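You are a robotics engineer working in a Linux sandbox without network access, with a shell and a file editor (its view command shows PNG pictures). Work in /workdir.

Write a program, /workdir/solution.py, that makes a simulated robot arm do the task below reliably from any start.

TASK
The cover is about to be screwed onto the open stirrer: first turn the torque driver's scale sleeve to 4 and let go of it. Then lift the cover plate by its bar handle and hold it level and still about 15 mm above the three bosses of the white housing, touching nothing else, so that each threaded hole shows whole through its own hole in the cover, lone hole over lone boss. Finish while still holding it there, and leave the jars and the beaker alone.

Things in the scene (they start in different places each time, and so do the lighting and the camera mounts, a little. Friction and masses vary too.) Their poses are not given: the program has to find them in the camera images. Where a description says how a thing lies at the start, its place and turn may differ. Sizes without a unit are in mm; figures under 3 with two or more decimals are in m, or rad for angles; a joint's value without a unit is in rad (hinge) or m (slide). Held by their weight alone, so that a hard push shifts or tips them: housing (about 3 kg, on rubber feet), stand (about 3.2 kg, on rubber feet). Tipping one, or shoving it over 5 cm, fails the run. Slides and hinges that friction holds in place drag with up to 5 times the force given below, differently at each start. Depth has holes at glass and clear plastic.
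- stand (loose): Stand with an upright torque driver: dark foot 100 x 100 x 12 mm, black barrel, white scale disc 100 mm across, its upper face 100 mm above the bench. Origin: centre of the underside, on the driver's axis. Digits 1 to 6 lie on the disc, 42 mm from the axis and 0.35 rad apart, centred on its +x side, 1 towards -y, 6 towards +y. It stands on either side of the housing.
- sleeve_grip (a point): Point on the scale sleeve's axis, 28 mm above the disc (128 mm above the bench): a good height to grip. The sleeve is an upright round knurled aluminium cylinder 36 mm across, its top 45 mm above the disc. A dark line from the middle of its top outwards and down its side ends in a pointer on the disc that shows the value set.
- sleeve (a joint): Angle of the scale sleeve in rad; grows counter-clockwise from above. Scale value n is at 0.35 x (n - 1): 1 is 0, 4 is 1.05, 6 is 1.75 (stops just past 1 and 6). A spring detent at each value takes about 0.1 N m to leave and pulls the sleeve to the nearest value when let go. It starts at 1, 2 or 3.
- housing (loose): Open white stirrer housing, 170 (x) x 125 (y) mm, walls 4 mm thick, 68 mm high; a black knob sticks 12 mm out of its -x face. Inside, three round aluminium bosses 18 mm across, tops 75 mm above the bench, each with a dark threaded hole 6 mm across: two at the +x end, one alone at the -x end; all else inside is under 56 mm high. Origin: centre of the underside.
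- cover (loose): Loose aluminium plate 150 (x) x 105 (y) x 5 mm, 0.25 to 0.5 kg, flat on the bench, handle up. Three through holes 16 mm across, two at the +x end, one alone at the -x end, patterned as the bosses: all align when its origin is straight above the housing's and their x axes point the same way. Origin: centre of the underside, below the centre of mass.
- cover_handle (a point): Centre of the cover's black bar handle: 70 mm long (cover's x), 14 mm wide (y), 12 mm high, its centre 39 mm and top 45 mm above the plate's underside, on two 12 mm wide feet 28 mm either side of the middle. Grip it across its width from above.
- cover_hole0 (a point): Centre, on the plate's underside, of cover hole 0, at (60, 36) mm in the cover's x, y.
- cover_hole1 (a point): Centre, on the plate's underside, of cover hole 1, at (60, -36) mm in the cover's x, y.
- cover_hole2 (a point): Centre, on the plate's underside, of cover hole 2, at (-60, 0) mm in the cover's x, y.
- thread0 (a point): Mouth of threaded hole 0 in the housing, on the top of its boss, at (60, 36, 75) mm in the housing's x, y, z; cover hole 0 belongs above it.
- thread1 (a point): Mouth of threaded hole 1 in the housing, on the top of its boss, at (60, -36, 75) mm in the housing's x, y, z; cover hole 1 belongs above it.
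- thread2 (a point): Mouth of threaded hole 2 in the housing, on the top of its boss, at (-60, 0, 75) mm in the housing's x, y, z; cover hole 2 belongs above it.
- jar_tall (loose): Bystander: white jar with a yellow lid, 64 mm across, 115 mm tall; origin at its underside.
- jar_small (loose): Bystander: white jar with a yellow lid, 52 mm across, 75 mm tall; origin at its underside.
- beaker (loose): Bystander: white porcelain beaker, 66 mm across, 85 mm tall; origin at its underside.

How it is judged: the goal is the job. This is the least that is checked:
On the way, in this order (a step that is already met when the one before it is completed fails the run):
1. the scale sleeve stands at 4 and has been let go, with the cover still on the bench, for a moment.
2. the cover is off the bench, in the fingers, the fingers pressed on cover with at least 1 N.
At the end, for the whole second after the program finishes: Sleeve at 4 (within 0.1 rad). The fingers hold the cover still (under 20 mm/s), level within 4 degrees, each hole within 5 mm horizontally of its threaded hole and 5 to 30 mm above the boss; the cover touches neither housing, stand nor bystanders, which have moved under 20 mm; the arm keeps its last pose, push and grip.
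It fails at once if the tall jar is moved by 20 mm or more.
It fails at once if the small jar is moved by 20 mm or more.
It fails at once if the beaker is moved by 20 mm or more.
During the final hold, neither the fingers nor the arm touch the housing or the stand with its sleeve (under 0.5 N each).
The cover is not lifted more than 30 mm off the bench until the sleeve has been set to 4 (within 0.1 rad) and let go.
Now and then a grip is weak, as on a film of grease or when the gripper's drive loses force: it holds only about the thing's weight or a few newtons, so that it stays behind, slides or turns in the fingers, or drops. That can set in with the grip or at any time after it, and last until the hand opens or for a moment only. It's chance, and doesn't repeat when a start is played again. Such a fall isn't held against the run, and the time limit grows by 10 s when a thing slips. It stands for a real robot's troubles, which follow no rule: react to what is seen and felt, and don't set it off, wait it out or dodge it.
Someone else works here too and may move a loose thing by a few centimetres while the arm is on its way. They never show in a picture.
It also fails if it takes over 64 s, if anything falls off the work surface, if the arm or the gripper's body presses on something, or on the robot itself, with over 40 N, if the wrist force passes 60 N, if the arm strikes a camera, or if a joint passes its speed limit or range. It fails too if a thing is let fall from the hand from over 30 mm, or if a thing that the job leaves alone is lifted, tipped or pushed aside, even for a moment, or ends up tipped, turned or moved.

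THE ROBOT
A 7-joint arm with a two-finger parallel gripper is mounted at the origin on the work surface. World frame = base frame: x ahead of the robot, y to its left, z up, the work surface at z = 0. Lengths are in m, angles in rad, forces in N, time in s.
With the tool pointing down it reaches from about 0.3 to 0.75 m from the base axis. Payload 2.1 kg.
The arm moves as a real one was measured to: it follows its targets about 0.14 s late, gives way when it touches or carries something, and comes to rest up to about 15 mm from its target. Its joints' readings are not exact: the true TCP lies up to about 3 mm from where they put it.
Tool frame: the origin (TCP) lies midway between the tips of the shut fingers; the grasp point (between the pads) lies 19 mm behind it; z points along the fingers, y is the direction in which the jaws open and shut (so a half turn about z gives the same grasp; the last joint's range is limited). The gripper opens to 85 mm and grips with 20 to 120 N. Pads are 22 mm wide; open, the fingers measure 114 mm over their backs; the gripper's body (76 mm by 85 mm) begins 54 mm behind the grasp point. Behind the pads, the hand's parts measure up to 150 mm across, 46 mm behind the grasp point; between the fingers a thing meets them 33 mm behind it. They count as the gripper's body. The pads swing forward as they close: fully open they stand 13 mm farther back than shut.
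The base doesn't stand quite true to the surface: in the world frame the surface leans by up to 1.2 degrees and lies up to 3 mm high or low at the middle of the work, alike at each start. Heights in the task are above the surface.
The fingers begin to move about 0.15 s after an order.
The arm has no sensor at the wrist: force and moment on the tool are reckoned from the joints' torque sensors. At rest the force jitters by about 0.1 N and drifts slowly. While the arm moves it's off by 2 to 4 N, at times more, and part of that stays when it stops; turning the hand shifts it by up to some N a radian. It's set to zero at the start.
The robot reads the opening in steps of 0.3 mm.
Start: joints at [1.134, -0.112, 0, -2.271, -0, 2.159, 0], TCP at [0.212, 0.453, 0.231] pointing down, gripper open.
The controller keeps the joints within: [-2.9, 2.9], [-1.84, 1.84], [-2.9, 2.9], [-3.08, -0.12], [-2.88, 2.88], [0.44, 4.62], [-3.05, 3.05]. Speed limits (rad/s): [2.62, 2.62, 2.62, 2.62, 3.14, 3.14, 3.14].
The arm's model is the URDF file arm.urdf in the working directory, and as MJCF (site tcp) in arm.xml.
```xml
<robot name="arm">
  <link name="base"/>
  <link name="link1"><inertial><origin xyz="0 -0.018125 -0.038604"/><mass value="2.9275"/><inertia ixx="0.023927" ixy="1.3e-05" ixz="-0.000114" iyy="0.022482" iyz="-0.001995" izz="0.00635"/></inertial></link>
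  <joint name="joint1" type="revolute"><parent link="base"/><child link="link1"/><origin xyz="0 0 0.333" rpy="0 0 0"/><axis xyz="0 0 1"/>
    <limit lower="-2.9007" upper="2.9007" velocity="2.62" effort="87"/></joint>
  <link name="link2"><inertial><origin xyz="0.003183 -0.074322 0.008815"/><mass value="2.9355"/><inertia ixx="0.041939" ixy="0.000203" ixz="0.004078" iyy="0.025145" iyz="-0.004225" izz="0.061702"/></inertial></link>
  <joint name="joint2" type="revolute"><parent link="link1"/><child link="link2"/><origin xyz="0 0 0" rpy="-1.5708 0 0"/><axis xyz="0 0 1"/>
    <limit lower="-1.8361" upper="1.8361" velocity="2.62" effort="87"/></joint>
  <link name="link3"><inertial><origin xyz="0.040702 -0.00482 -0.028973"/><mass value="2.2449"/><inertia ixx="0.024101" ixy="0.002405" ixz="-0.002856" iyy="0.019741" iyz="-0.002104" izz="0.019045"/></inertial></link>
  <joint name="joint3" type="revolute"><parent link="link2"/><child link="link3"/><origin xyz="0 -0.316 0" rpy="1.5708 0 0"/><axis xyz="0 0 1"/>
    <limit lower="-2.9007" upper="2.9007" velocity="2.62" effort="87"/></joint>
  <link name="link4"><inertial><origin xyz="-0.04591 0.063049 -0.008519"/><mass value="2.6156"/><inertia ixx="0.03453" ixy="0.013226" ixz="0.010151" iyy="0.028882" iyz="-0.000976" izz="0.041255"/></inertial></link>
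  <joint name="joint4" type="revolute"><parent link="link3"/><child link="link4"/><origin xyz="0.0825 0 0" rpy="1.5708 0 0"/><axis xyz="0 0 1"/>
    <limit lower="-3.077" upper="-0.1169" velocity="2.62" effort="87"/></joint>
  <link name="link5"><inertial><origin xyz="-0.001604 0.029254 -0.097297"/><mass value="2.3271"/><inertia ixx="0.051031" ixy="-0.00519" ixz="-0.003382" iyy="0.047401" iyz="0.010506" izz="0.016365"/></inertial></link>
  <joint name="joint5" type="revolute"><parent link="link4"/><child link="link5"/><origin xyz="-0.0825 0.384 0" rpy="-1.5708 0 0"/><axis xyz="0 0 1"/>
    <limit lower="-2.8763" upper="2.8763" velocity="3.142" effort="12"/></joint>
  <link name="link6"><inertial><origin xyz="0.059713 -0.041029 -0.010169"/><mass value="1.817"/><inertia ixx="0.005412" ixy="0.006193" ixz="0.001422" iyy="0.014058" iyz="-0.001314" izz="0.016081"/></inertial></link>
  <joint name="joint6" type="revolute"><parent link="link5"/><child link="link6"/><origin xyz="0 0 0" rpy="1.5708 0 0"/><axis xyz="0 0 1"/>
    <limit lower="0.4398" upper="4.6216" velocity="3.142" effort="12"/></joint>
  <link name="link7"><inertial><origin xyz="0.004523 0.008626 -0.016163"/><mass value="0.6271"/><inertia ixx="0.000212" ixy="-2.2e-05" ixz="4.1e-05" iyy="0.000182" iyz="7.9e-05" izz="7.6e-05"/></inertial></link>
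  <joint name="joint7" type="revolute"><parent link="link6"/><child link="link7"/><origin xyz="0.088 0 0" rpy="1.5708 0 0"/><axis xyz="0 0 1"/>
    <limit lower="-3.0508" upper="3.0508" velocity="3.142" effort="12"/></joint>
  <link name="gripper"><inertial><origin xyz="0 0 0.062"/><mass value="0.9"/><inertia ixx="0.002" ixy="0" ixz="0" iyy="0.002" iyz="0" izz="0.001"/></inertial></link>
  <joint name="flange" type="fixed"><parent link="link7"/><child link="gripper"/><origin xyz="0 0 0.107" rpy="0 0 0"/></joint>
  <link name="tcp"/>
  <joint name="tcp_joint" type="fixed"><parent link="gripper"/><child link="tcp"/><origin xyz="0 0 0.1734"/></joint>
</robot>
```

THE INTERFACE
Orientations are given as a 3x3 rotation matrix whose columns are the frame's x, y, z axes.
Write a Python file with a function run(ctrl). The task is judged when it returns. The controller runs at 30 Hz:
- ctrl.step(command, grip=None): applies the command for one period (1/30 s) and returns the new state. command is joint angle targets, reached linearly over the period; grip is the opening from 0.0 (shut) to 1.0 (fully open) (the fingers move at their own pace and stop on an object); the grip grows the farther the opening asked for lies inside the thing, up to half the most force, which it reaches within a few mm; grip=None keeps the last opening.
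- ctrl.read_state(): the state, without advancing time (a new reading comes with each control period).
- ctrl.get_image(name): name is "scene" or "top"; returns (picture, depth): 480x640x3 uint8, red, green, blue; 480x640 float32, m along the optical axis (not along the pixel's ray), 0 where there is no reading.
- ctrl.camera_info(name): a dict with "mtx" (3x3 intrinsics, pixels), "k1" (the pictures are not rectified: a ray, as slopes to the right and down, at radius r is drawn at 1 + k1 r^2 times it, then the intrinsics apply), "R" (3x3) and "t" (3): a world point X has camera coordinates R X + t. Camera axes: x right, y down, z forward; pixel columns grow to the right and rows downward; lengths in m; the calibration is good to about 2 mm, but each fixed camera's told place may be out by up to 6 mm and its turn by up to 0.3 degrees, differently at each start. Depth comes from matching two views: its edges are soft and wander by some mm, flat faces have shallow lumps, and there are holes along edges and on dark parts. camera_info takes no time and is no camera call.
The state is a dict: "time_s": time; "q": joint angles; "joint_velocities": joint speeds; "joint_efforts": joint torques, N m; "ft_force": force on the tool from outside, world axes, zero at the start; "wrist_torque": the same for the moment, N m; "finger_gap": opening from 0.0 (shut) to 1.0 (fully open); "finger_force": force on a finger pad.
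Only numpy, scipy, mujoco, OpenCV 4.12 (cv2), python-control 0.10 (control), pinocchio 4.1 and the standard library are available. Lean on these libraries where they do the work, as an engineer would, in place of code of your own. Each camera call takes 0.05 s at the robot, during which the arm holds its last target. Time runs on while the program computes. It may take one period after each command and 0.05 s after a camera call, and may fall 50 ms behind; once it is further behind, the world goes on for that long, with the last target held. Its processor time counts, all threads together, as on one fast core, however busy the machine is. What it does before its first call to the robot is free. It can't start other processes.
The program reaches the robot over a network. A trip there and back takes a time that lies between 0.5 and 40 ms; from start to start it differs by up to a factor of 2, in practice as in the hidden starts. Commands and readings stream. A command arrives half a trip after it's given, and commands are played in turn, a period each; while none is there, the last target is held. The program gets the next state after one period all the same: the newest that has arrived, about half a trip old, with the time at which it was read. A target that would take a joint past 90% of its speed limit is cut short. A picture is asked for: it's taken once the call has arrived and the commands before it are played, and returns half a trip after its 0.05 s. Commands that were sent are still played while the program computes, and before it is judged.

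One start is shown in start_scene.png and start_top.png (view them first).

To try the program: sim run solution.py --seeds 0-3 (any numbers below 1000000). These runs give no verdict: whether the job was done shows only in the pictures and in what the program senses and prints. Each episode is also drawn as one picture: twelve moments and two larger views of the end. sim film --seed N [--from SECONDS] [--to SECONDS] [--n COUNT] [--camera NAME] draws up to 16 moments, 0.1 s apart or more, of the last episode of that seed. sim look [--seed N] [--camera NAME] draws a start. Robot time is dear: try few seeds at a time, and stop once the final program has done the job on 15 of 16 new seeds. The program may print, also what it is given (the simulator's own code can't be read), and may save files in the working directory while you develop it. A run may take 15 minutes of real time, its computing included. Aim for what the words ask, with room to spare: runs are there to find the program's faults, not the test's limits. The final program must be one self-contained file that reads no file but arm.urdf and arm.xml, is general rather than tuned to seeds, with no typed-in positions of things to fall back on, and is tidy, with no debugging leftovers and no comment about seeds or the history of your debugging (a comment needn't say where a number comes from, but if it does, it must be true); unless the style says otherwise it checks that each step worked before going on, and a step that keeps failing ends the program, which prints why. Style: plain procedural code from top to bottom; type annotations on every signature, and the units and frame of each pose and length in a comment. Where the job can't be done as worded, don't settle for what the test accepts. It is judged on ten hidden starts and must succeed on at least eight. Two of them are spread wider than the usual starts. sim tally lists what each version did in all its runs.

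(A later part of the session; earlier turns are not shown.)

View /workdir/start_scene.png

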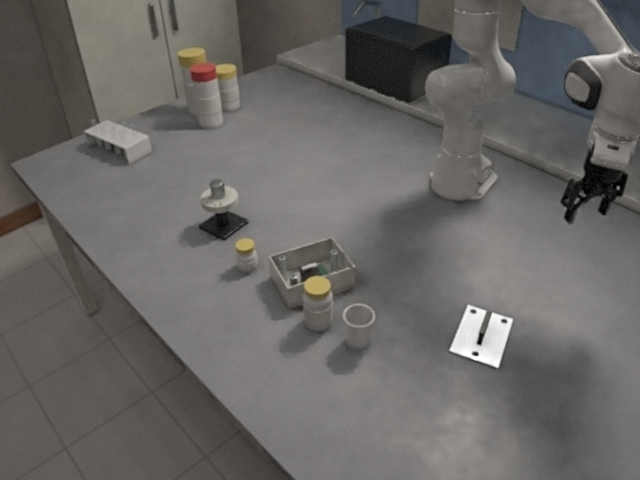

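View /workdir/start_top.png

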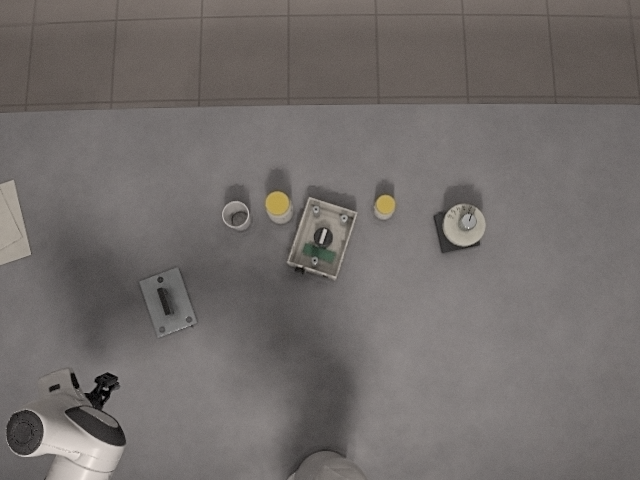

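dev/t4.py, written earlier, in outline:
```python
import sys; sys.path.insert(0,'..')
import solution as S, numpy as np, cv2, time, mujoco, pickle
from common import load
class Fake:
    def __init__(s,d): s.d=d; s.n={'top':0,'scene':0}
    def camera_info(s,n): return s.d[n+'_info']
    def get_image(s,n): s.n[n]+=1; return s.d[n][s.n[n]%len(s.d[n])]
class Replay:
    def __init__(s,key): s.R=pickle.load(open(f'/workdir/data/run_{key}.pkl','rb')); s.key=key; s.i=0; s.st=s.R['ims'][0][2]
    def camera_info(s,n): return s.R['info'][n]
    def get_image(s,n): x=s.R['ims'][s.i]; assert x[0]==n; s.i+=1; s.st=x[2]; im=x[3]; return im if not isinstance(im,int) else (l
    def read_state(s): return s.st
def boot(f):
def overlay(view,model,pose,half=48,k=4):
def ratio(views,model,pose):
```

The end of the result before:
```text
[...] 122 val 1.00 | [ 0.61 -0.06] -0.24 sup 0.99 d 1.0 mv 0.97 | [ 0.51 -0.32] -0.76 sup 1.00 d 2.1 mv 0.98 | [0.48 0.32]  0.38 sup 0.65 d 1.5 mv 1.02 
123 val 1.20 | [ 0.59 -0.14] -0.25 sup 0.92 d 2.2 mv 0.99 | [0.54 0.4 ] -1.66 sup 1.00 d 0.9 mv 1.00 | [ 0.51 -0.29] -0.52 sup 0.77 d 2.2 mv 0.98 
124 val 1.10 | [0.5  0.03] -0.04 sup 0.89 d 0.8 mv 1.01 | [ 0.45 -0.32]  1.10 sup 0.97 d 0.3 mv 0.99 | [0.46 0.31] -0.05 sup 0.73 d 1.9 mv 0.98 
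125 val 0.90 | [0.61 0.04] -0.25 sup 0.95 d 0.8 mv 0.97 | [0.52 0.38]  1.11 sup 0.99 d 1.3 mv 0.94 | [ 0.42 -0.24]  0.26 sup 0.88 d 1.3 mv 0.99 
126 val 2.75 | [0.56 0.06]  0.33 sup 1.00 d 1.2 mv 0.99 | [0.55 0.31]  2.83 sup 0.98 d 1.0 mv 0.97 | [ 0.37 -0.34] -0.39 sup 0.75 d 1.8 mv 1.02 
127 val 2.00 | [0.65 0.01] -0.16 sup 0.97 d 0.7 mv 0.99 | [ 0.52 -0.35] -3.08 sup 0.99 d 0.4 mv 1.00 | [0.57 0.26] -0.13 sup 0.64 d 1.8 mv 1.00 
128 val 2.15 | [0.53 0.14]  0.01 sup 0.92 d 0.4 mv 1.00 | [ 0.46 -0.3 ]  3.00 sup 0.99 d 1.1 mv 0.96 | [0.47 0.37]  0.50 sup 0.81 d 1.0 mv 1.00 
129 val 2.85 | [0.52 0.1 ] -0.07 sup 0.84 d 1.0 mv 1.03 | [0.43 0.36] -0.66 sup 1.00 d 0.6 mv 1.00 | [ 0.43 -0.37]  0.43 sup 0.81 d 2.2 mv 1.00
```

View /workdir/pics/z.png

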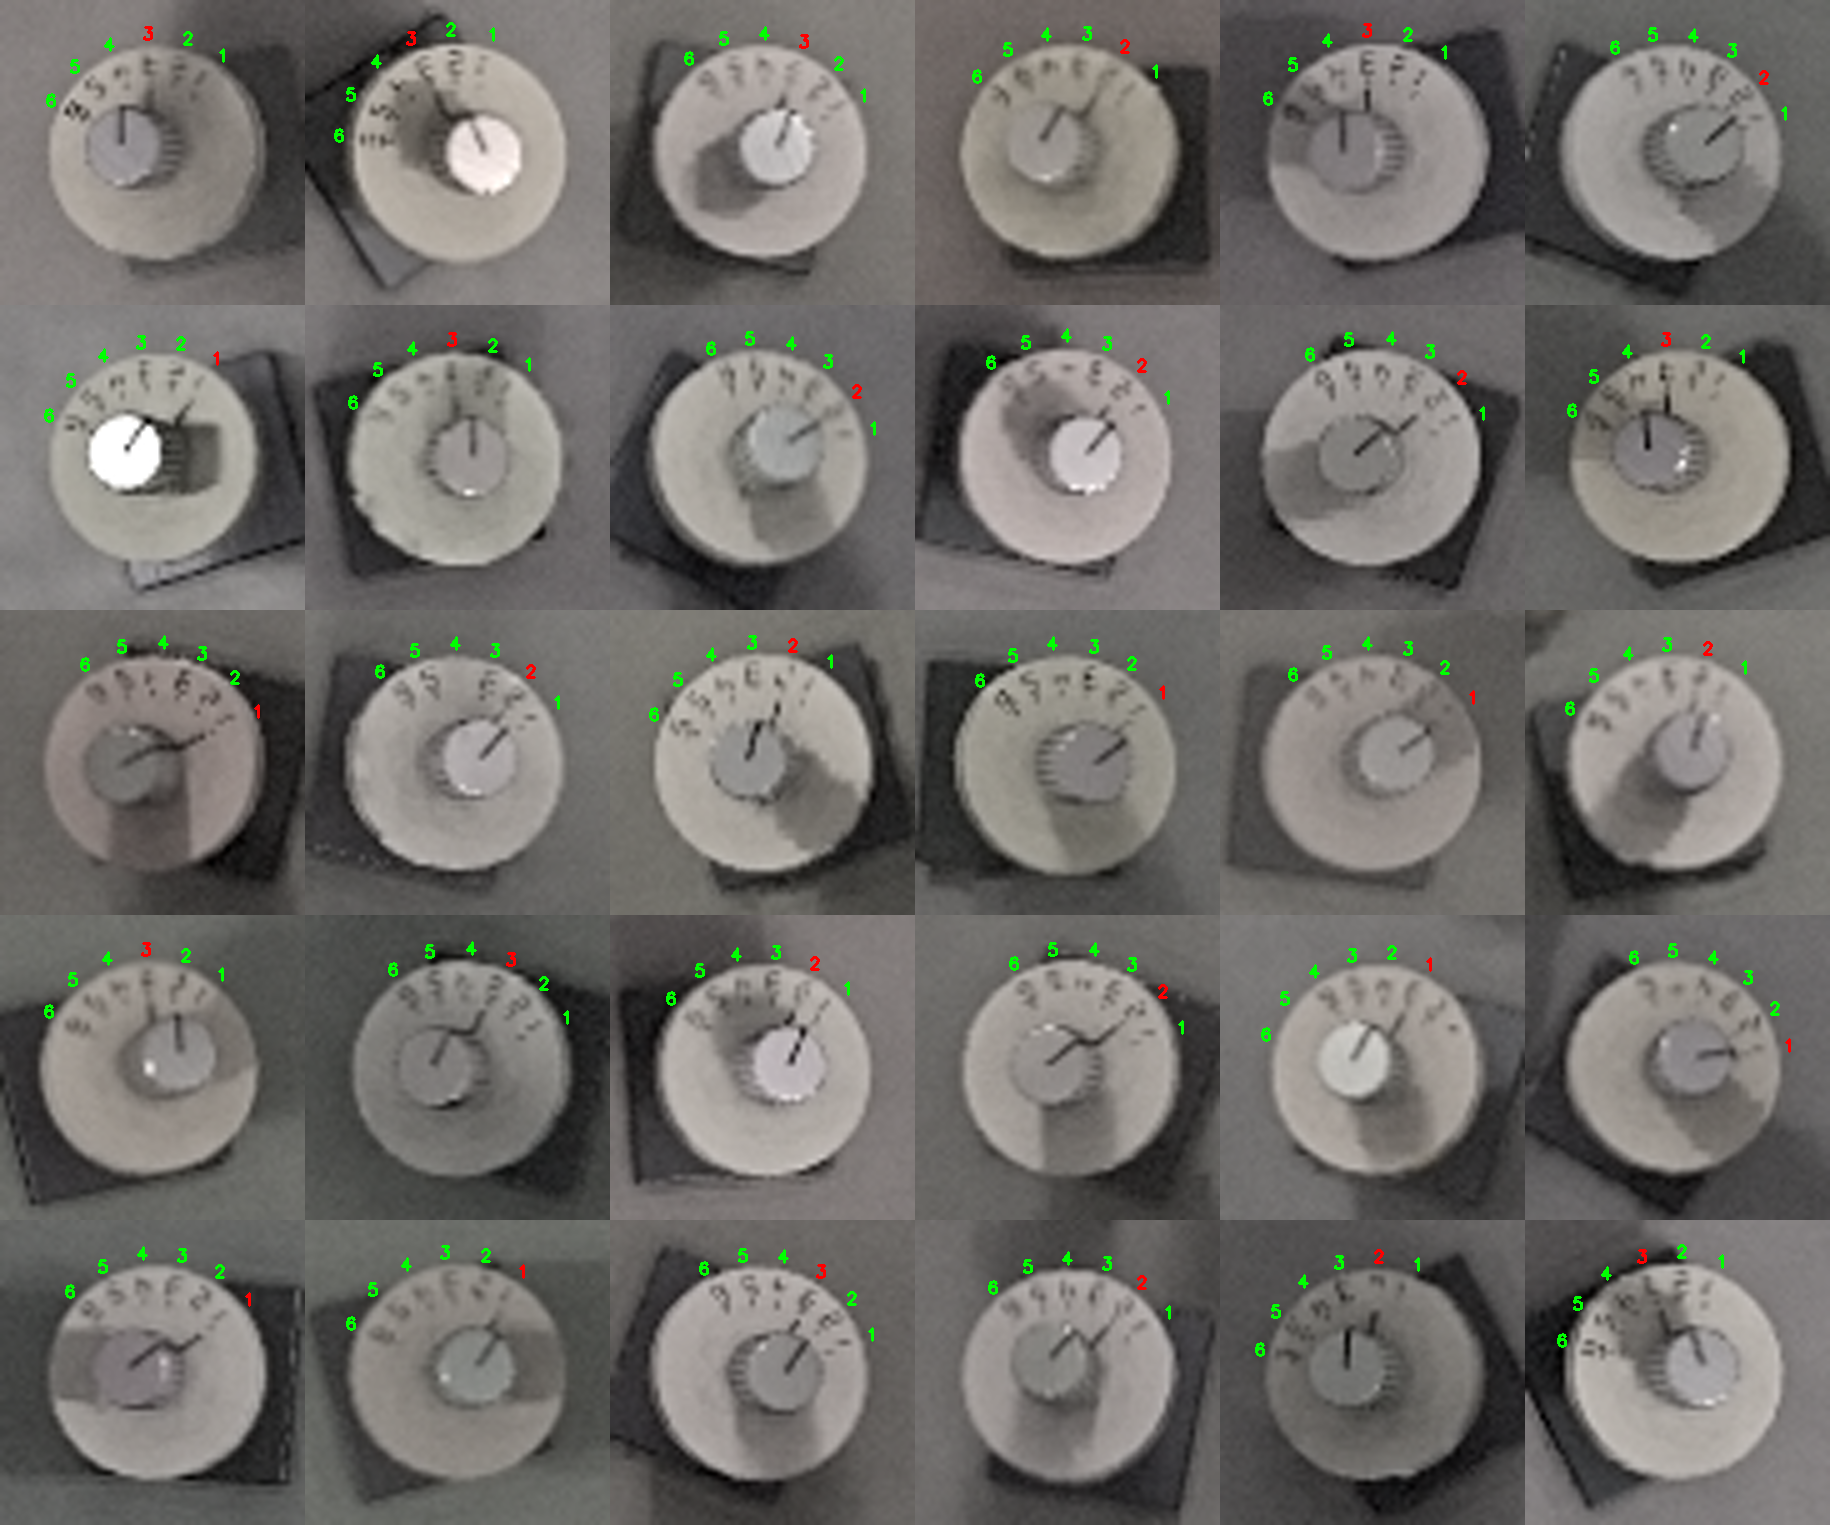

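```bash
cd /workdir/dev; cat > t10.py <<'E'
from t4 import *
from dataclasses import replace
D=load(); rng=np.random.default_rng(0); MV=[]
for s in sorted(D):
    f=Fake(D[s]); bench,cams=S.level_cameras(f); top,scene=[S.take_view(f,c) for c in cams]
    st=S.find_stand(top); place=S.refine([top],S.DISC,st,S.SHIFTED)[:3,3]
    yaws=np.radians(np.arange(360)); dk=S.mark_profile(top,S.make_pose(place),S.DIGIT_RADIUS+S.ticks(.004,.001),yaws,S.DISC_TOP)
    off=S.wrap(yaws-yaws[:,None])/S.DETENT; comb=(abs(off)<3)*(1-np.cos(2*np.pi*off))
    dg=comb@np.sqrt(np.maximum(dk-np.median(dk),0)); y0=yaws[dg.argmax()]; c=y0+np.arange(-2,3)*S.DETENT
    d=np.interp(c,yaws,dg,period=2*np.pi)/dg.max()
    ft=np.array([S.search([replace(top,signed=False)],S.STAND,S.turned_poses(S.make_pose(place,y),.04,.04),S.ORIGIN[None])[1] for y in c])
    fs=np.array([S.search([scene],S.STAND,S.turned_poses(S.make_pose(place,y),.04,.04),S.shift_grid(.02,.002))[1] for y in c])
    print(s,'dy %.2f'%S.wrap(y0-S.yaw_of(st)),'val %.2f'%S.read_scale(top,S.make_pose(place,y0)),d,(ft-ft[2])*100,(fs-fs[2])*100,'sup %.2f'%S.support(top,S.DISC,st))
E
OMP_NUM_THREADS=1 OPENBLAS_NUM_THREADS=1 python3 t10.py
```

```text
0 dy 0.00 val 1.90 [0.58 0.8  1.   0.93 0.76] [-5.45 -4.34  0.   -5.26 -5.74] [-6.2  -5.38  0.   -4.89 -5.99] sup 0.85
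1 dy 0.00 val 3.05 [0.62 0.8  1.   0.93 0.75] [-5.38 -3.85  0.   -5.33 -5.89] [-8.22 -6.82  0.   -4.88 -5.9 ] sup 0.84
2 dy 0.01 val 1.95 [0.61 0.79 1.   0.89 0.74] [-3.39 -3.32  0.   -2.94 -3.21] [-9.99 -4.5   0.   -7.94 -9.99] sup 0.80
3 dy 0.01 val 2.95 [0.62 0.8  1.   0.89 0.73] [-3.17 -2.86  0.   -3.48 -2.83] [-13.77 -11.9    0.   -13.95 -14.16] sup 0.79
4 dy -0.01 val 2.05 [0.62 0.79 1.   0.94 0.79] [-4.88 -4.57  0.   -4.18 -4.68] [-8.   -2.82  0.   -6.54 -7.27] sup 0.85
5 dy 0.03 val 2.95 [0.62 0.79 1.   0.9  0.72] [-3.97 -2.69  0.   -4.34 -4.11] [-7.19 -6.1   0.   -3.96 -8.33] sup 0.83
6 dy 0.00 val 2.85 [0.67 0.81 1.   0.86 0.7 ] [-3.24 -3.48  0.   -2.76 -3.04] [ -9.32  -4.98   0.   -10.7  -11.87] sup 0.83
7 dy 0.04 val 1.00 [0.57 0.77 1.   0.89 0.7 ] [-4.74 -4.17  0.   -3.86 -3.87] [-12.71 -10.67   0.   -11.09 -11.98] sup 0.93
8 dy 0.01 val 1.90 [0.69 0.85 1.   0.88 0.7 ] [-5.45 -5.03  0.   -3.92 -4.89] [-5.57 -3.95  0.   -7.39 -5.5 ] sup 0.89
9 dy 0.01 val 3.10 [0.75 0.87 1.   0.9  0.72] [-6.28 -4.9   0.   -5.26 -6.41] [-6.66 -3.81  0.   -6.96 -7.43] sup 0.86
10 dy -0.01 val 1.80 [0.61 0.79 1.   0.98 0.77] [-5.17 -3.73  0.   -4.23 -3.93] [-6.77 -5.09  0.   -5.92 -6.85] sup 0.82
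11 dy 0.04 val 1.00 [0.69 0.82 1.   0.9  0.71] [-5.1  -4.27  0.   -4.58 -5.31] [-12.25 -10.4    0.    -5.81 -12.45] sup 0.80
100 dy -0.02 val 2.85 [0.56 0.73 1.   0.92 0.78] [-3.78 -1.85  0.   -2.91 -3.82] [-6.35 -6.79  0.   -7.15 -9.5 ] sup 0.93
101 dy 0.00 val 2.95 [0.63 0.82 1.   0.9  0.71] [-4.62 -4.78  0.   -3.82 -5.22] [-11.05  -7.74   0.   -12.33 -11.06] sup 0.79
102 dy -0.01 val 3.05 [0.6  0.8  1.   0.92 0.75] [-2.95 -2.43  0.   -3.53 -3.16] [-13.62 -12.06   0.    -7.23 -10.04] sup 0.99
103 dy 0.00 val 2.00 [0.65 0.86 1.   0.96 0.79] [-6.29 -5.94  0.   -4.72 -5.49] [-7.02 -2.01  0.   -5.48 -6.6 ] sup 0.82
104 dy 0.02 val 3.05 [0.62 0.76 1.   0.97 0.78] [-4.39 -2.94  0.   -4.09 -4.74] [-5.74 -4.01  0.   -7.17 -6.24] sup 0.83
105 dy 0.01 val 1.95 [0.66 0.83 1.   0.9  0.73] [-2.98 -2.77  0.   -3.58 -2.89] [-6.23 -6.85  0.   -4.42 -7.06] sup 0.82
106 dy -0.02 val 0.95 [0.64 0.79 1.   0.93 0.75] [-4.52 -3.33  0.   -3.12 -4.51] [-7.24 -7.23  0.   -7.78 -9.5 ] sup 0.68
107 dy -0.01 val 2.95 [0.63 0.82 1.   0.95 0.75] [-4.45 -4.17  0.   -4.57 -4.47] [-10.47  -4.27   0.    -3.05  -9.62] sup 0.94
108 dy -0.03 val 1.90 [0.63 0.82 1.   0.91 0.74] [-4.72 -3.79  0.   -2.94 -4.25] [-6.81 -8.14  0.   -6.17 -6.76] sup 0.83
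109 dy 0.00 val 1.95 [0.73 0.88 1.   0.92 0.73] [-2.76 -3.36  0.   -3.73 -3.18] [-13.02 -11.49   0.    -6.97 -10.62] sup 0.83
110 dy 0.01 val 2.05 [0.61 0.81 1.   0.94 0.82] [-5.26 -4.6   0.   -4.53 -4.75] [-12.24  -9.92   0.    -6.44 -11.84] sup 1.00
111 dy 0.01 val 3.15 [0.63 0.8  1.   0.93 0.77] [-7.44 -5.23  0.   -6.14 -7.53] [-5.18 -6.16  0.   -6.34 -8.09] sup 0.79
112 dy 0.06 val 0.85 [0.64 0.82 1.   0.88 0.74] [-2.74 -2.37  0.   -3.84 -2.69] [-13.45  -8.45   0.   -11.   -13.29] sup 0.79
113 dy -0.03 val 1.95 [0.62 0.79 1.   0.91 0.75] [-3.44 -2.75  0.   -2.41 -3.43] [-13.4  -11.83   0.    -8.13 -10.09] sup 0.84
114 dy 0.03 val 1.85 [0.63 0.81 1.   0.93 0.78] [-4.05 -3.7   0.   -3.7  -4.73] [-6.95 -4.72  0.   -7.33 -9.37] sup 0.99
115 dy -0.02 val 0.90 [0.62 0.8  1.   0.95 0.77] [-3.87 -3.64  0.   -3.4  -3.4 ] [-13.56 -11.32   0.    -6.38 -10.47] sup 0.83
116 dy 0.00 val 0.90 [0.66 0.83 1.   0.9  0.77] [-4.77 -3.87  0.   -3.67 -4.26] [-13.34 -10.82   0.    -7.56 -10.28] sup 0.87
117 dy 0.00 val 1.95 [0.63 0.79 1.   0.92 0.74] [-3.92 -2.88  0.   -3.72 -4.03] [-7.61 -5.39  0.   -2.97 -8.37] sup 0.89
118 dy 0.01 val 3.00 [0.73 0.86 1.   0.91 0.74] [-3.86 -2.37  0.   -3.14 -3.96] [-11.25  -5.37   0.    -6.36 -11.41] sup 0.79
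119 dy 0.02 val 3.00 [0.6  0.8  1.   0.91 0.73] [-2.23 -3.42  0.   -2.44 -2.74] [-12.72  -7.38   0.   -11.7  -12.28] sup 0.83
120 dy 0.03 val 1.90 [0.68 0.84 1.   0.9  0.75] [-4.3  -2.91  0.   -3.41 -4.15] [-14.18  -6.21   0.    -5.5  -14.11] sup 0.86
121 dy 0.03 val 2.00 [0.61 0.81 1.   0.92 0.73] [-2.67 -2.28  0.   -2.51 -3.16] [-13.13 -11.25   0.    -8.4  -12.81] sup 0.94
122 dy -0.66 val 2.90 [0.61 0.79 1.   0.9  0.78] [-2.03 -1.85  0.   -1.96 -1.65] [-11.48 -10.38   0.   -10.71 -11.85] sup 0.79
123 dy -0.02 val 1.25 [0.79 0.82 1.   0.91 0.7 ] [-4.89 -4.02  0.   -2.7  -4.69] [-4.5  -3.54  0.   -3.32 -4.91] sup 0.85
124 dy 0.00 val 1.05 [0.65 0.83 1.   0.95 0.81] [-2.73 -3.37  0.   -3.03 -2.63] [-13.45  -8.4    0.   -11.08 -13.22] sup 0.80
125 dy -0.00 val 0.95 [0.66 0.8  1.   0.91 0.75] [-3.16 -3.79  0.   -3.73 -3.84] [-12.05  -5.55   0.   -10.15 -12.24] sup 0.91
126 dy -0.01 val 2.85 [0.68 0.85 1.   0.93 0.74] [-3.51 -2.25  0.   -2.74 -2.62] [-6.29 -7.26  0.   -3.78 -5.87] sup 0.84
127 dy -0.01 val 1.95 [0.66 0.81 1.   0.92 0.76] [-1.96 -2.73  0.   -3.11 -3.53] [-9.01 -7.5   0.   -8.62 -8.92] sup 0.80
128 dy 0.01 val 2.00 [0.63 0.81 1.   0.95 0.87] [-6.14 -4.94  0.   -4.88 -5.63] [-5.76 -6.02  0.   -6.46 -5.59] sup 0.80
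129 dy 0.03 val 2.85 [0.67 0.81 1.   0.89 0.71] [-5.5  -5.38  0.   -4.86 -5.27] [-11.47  -7.25   0.   -12.02 -14.41] sup 0.84
```

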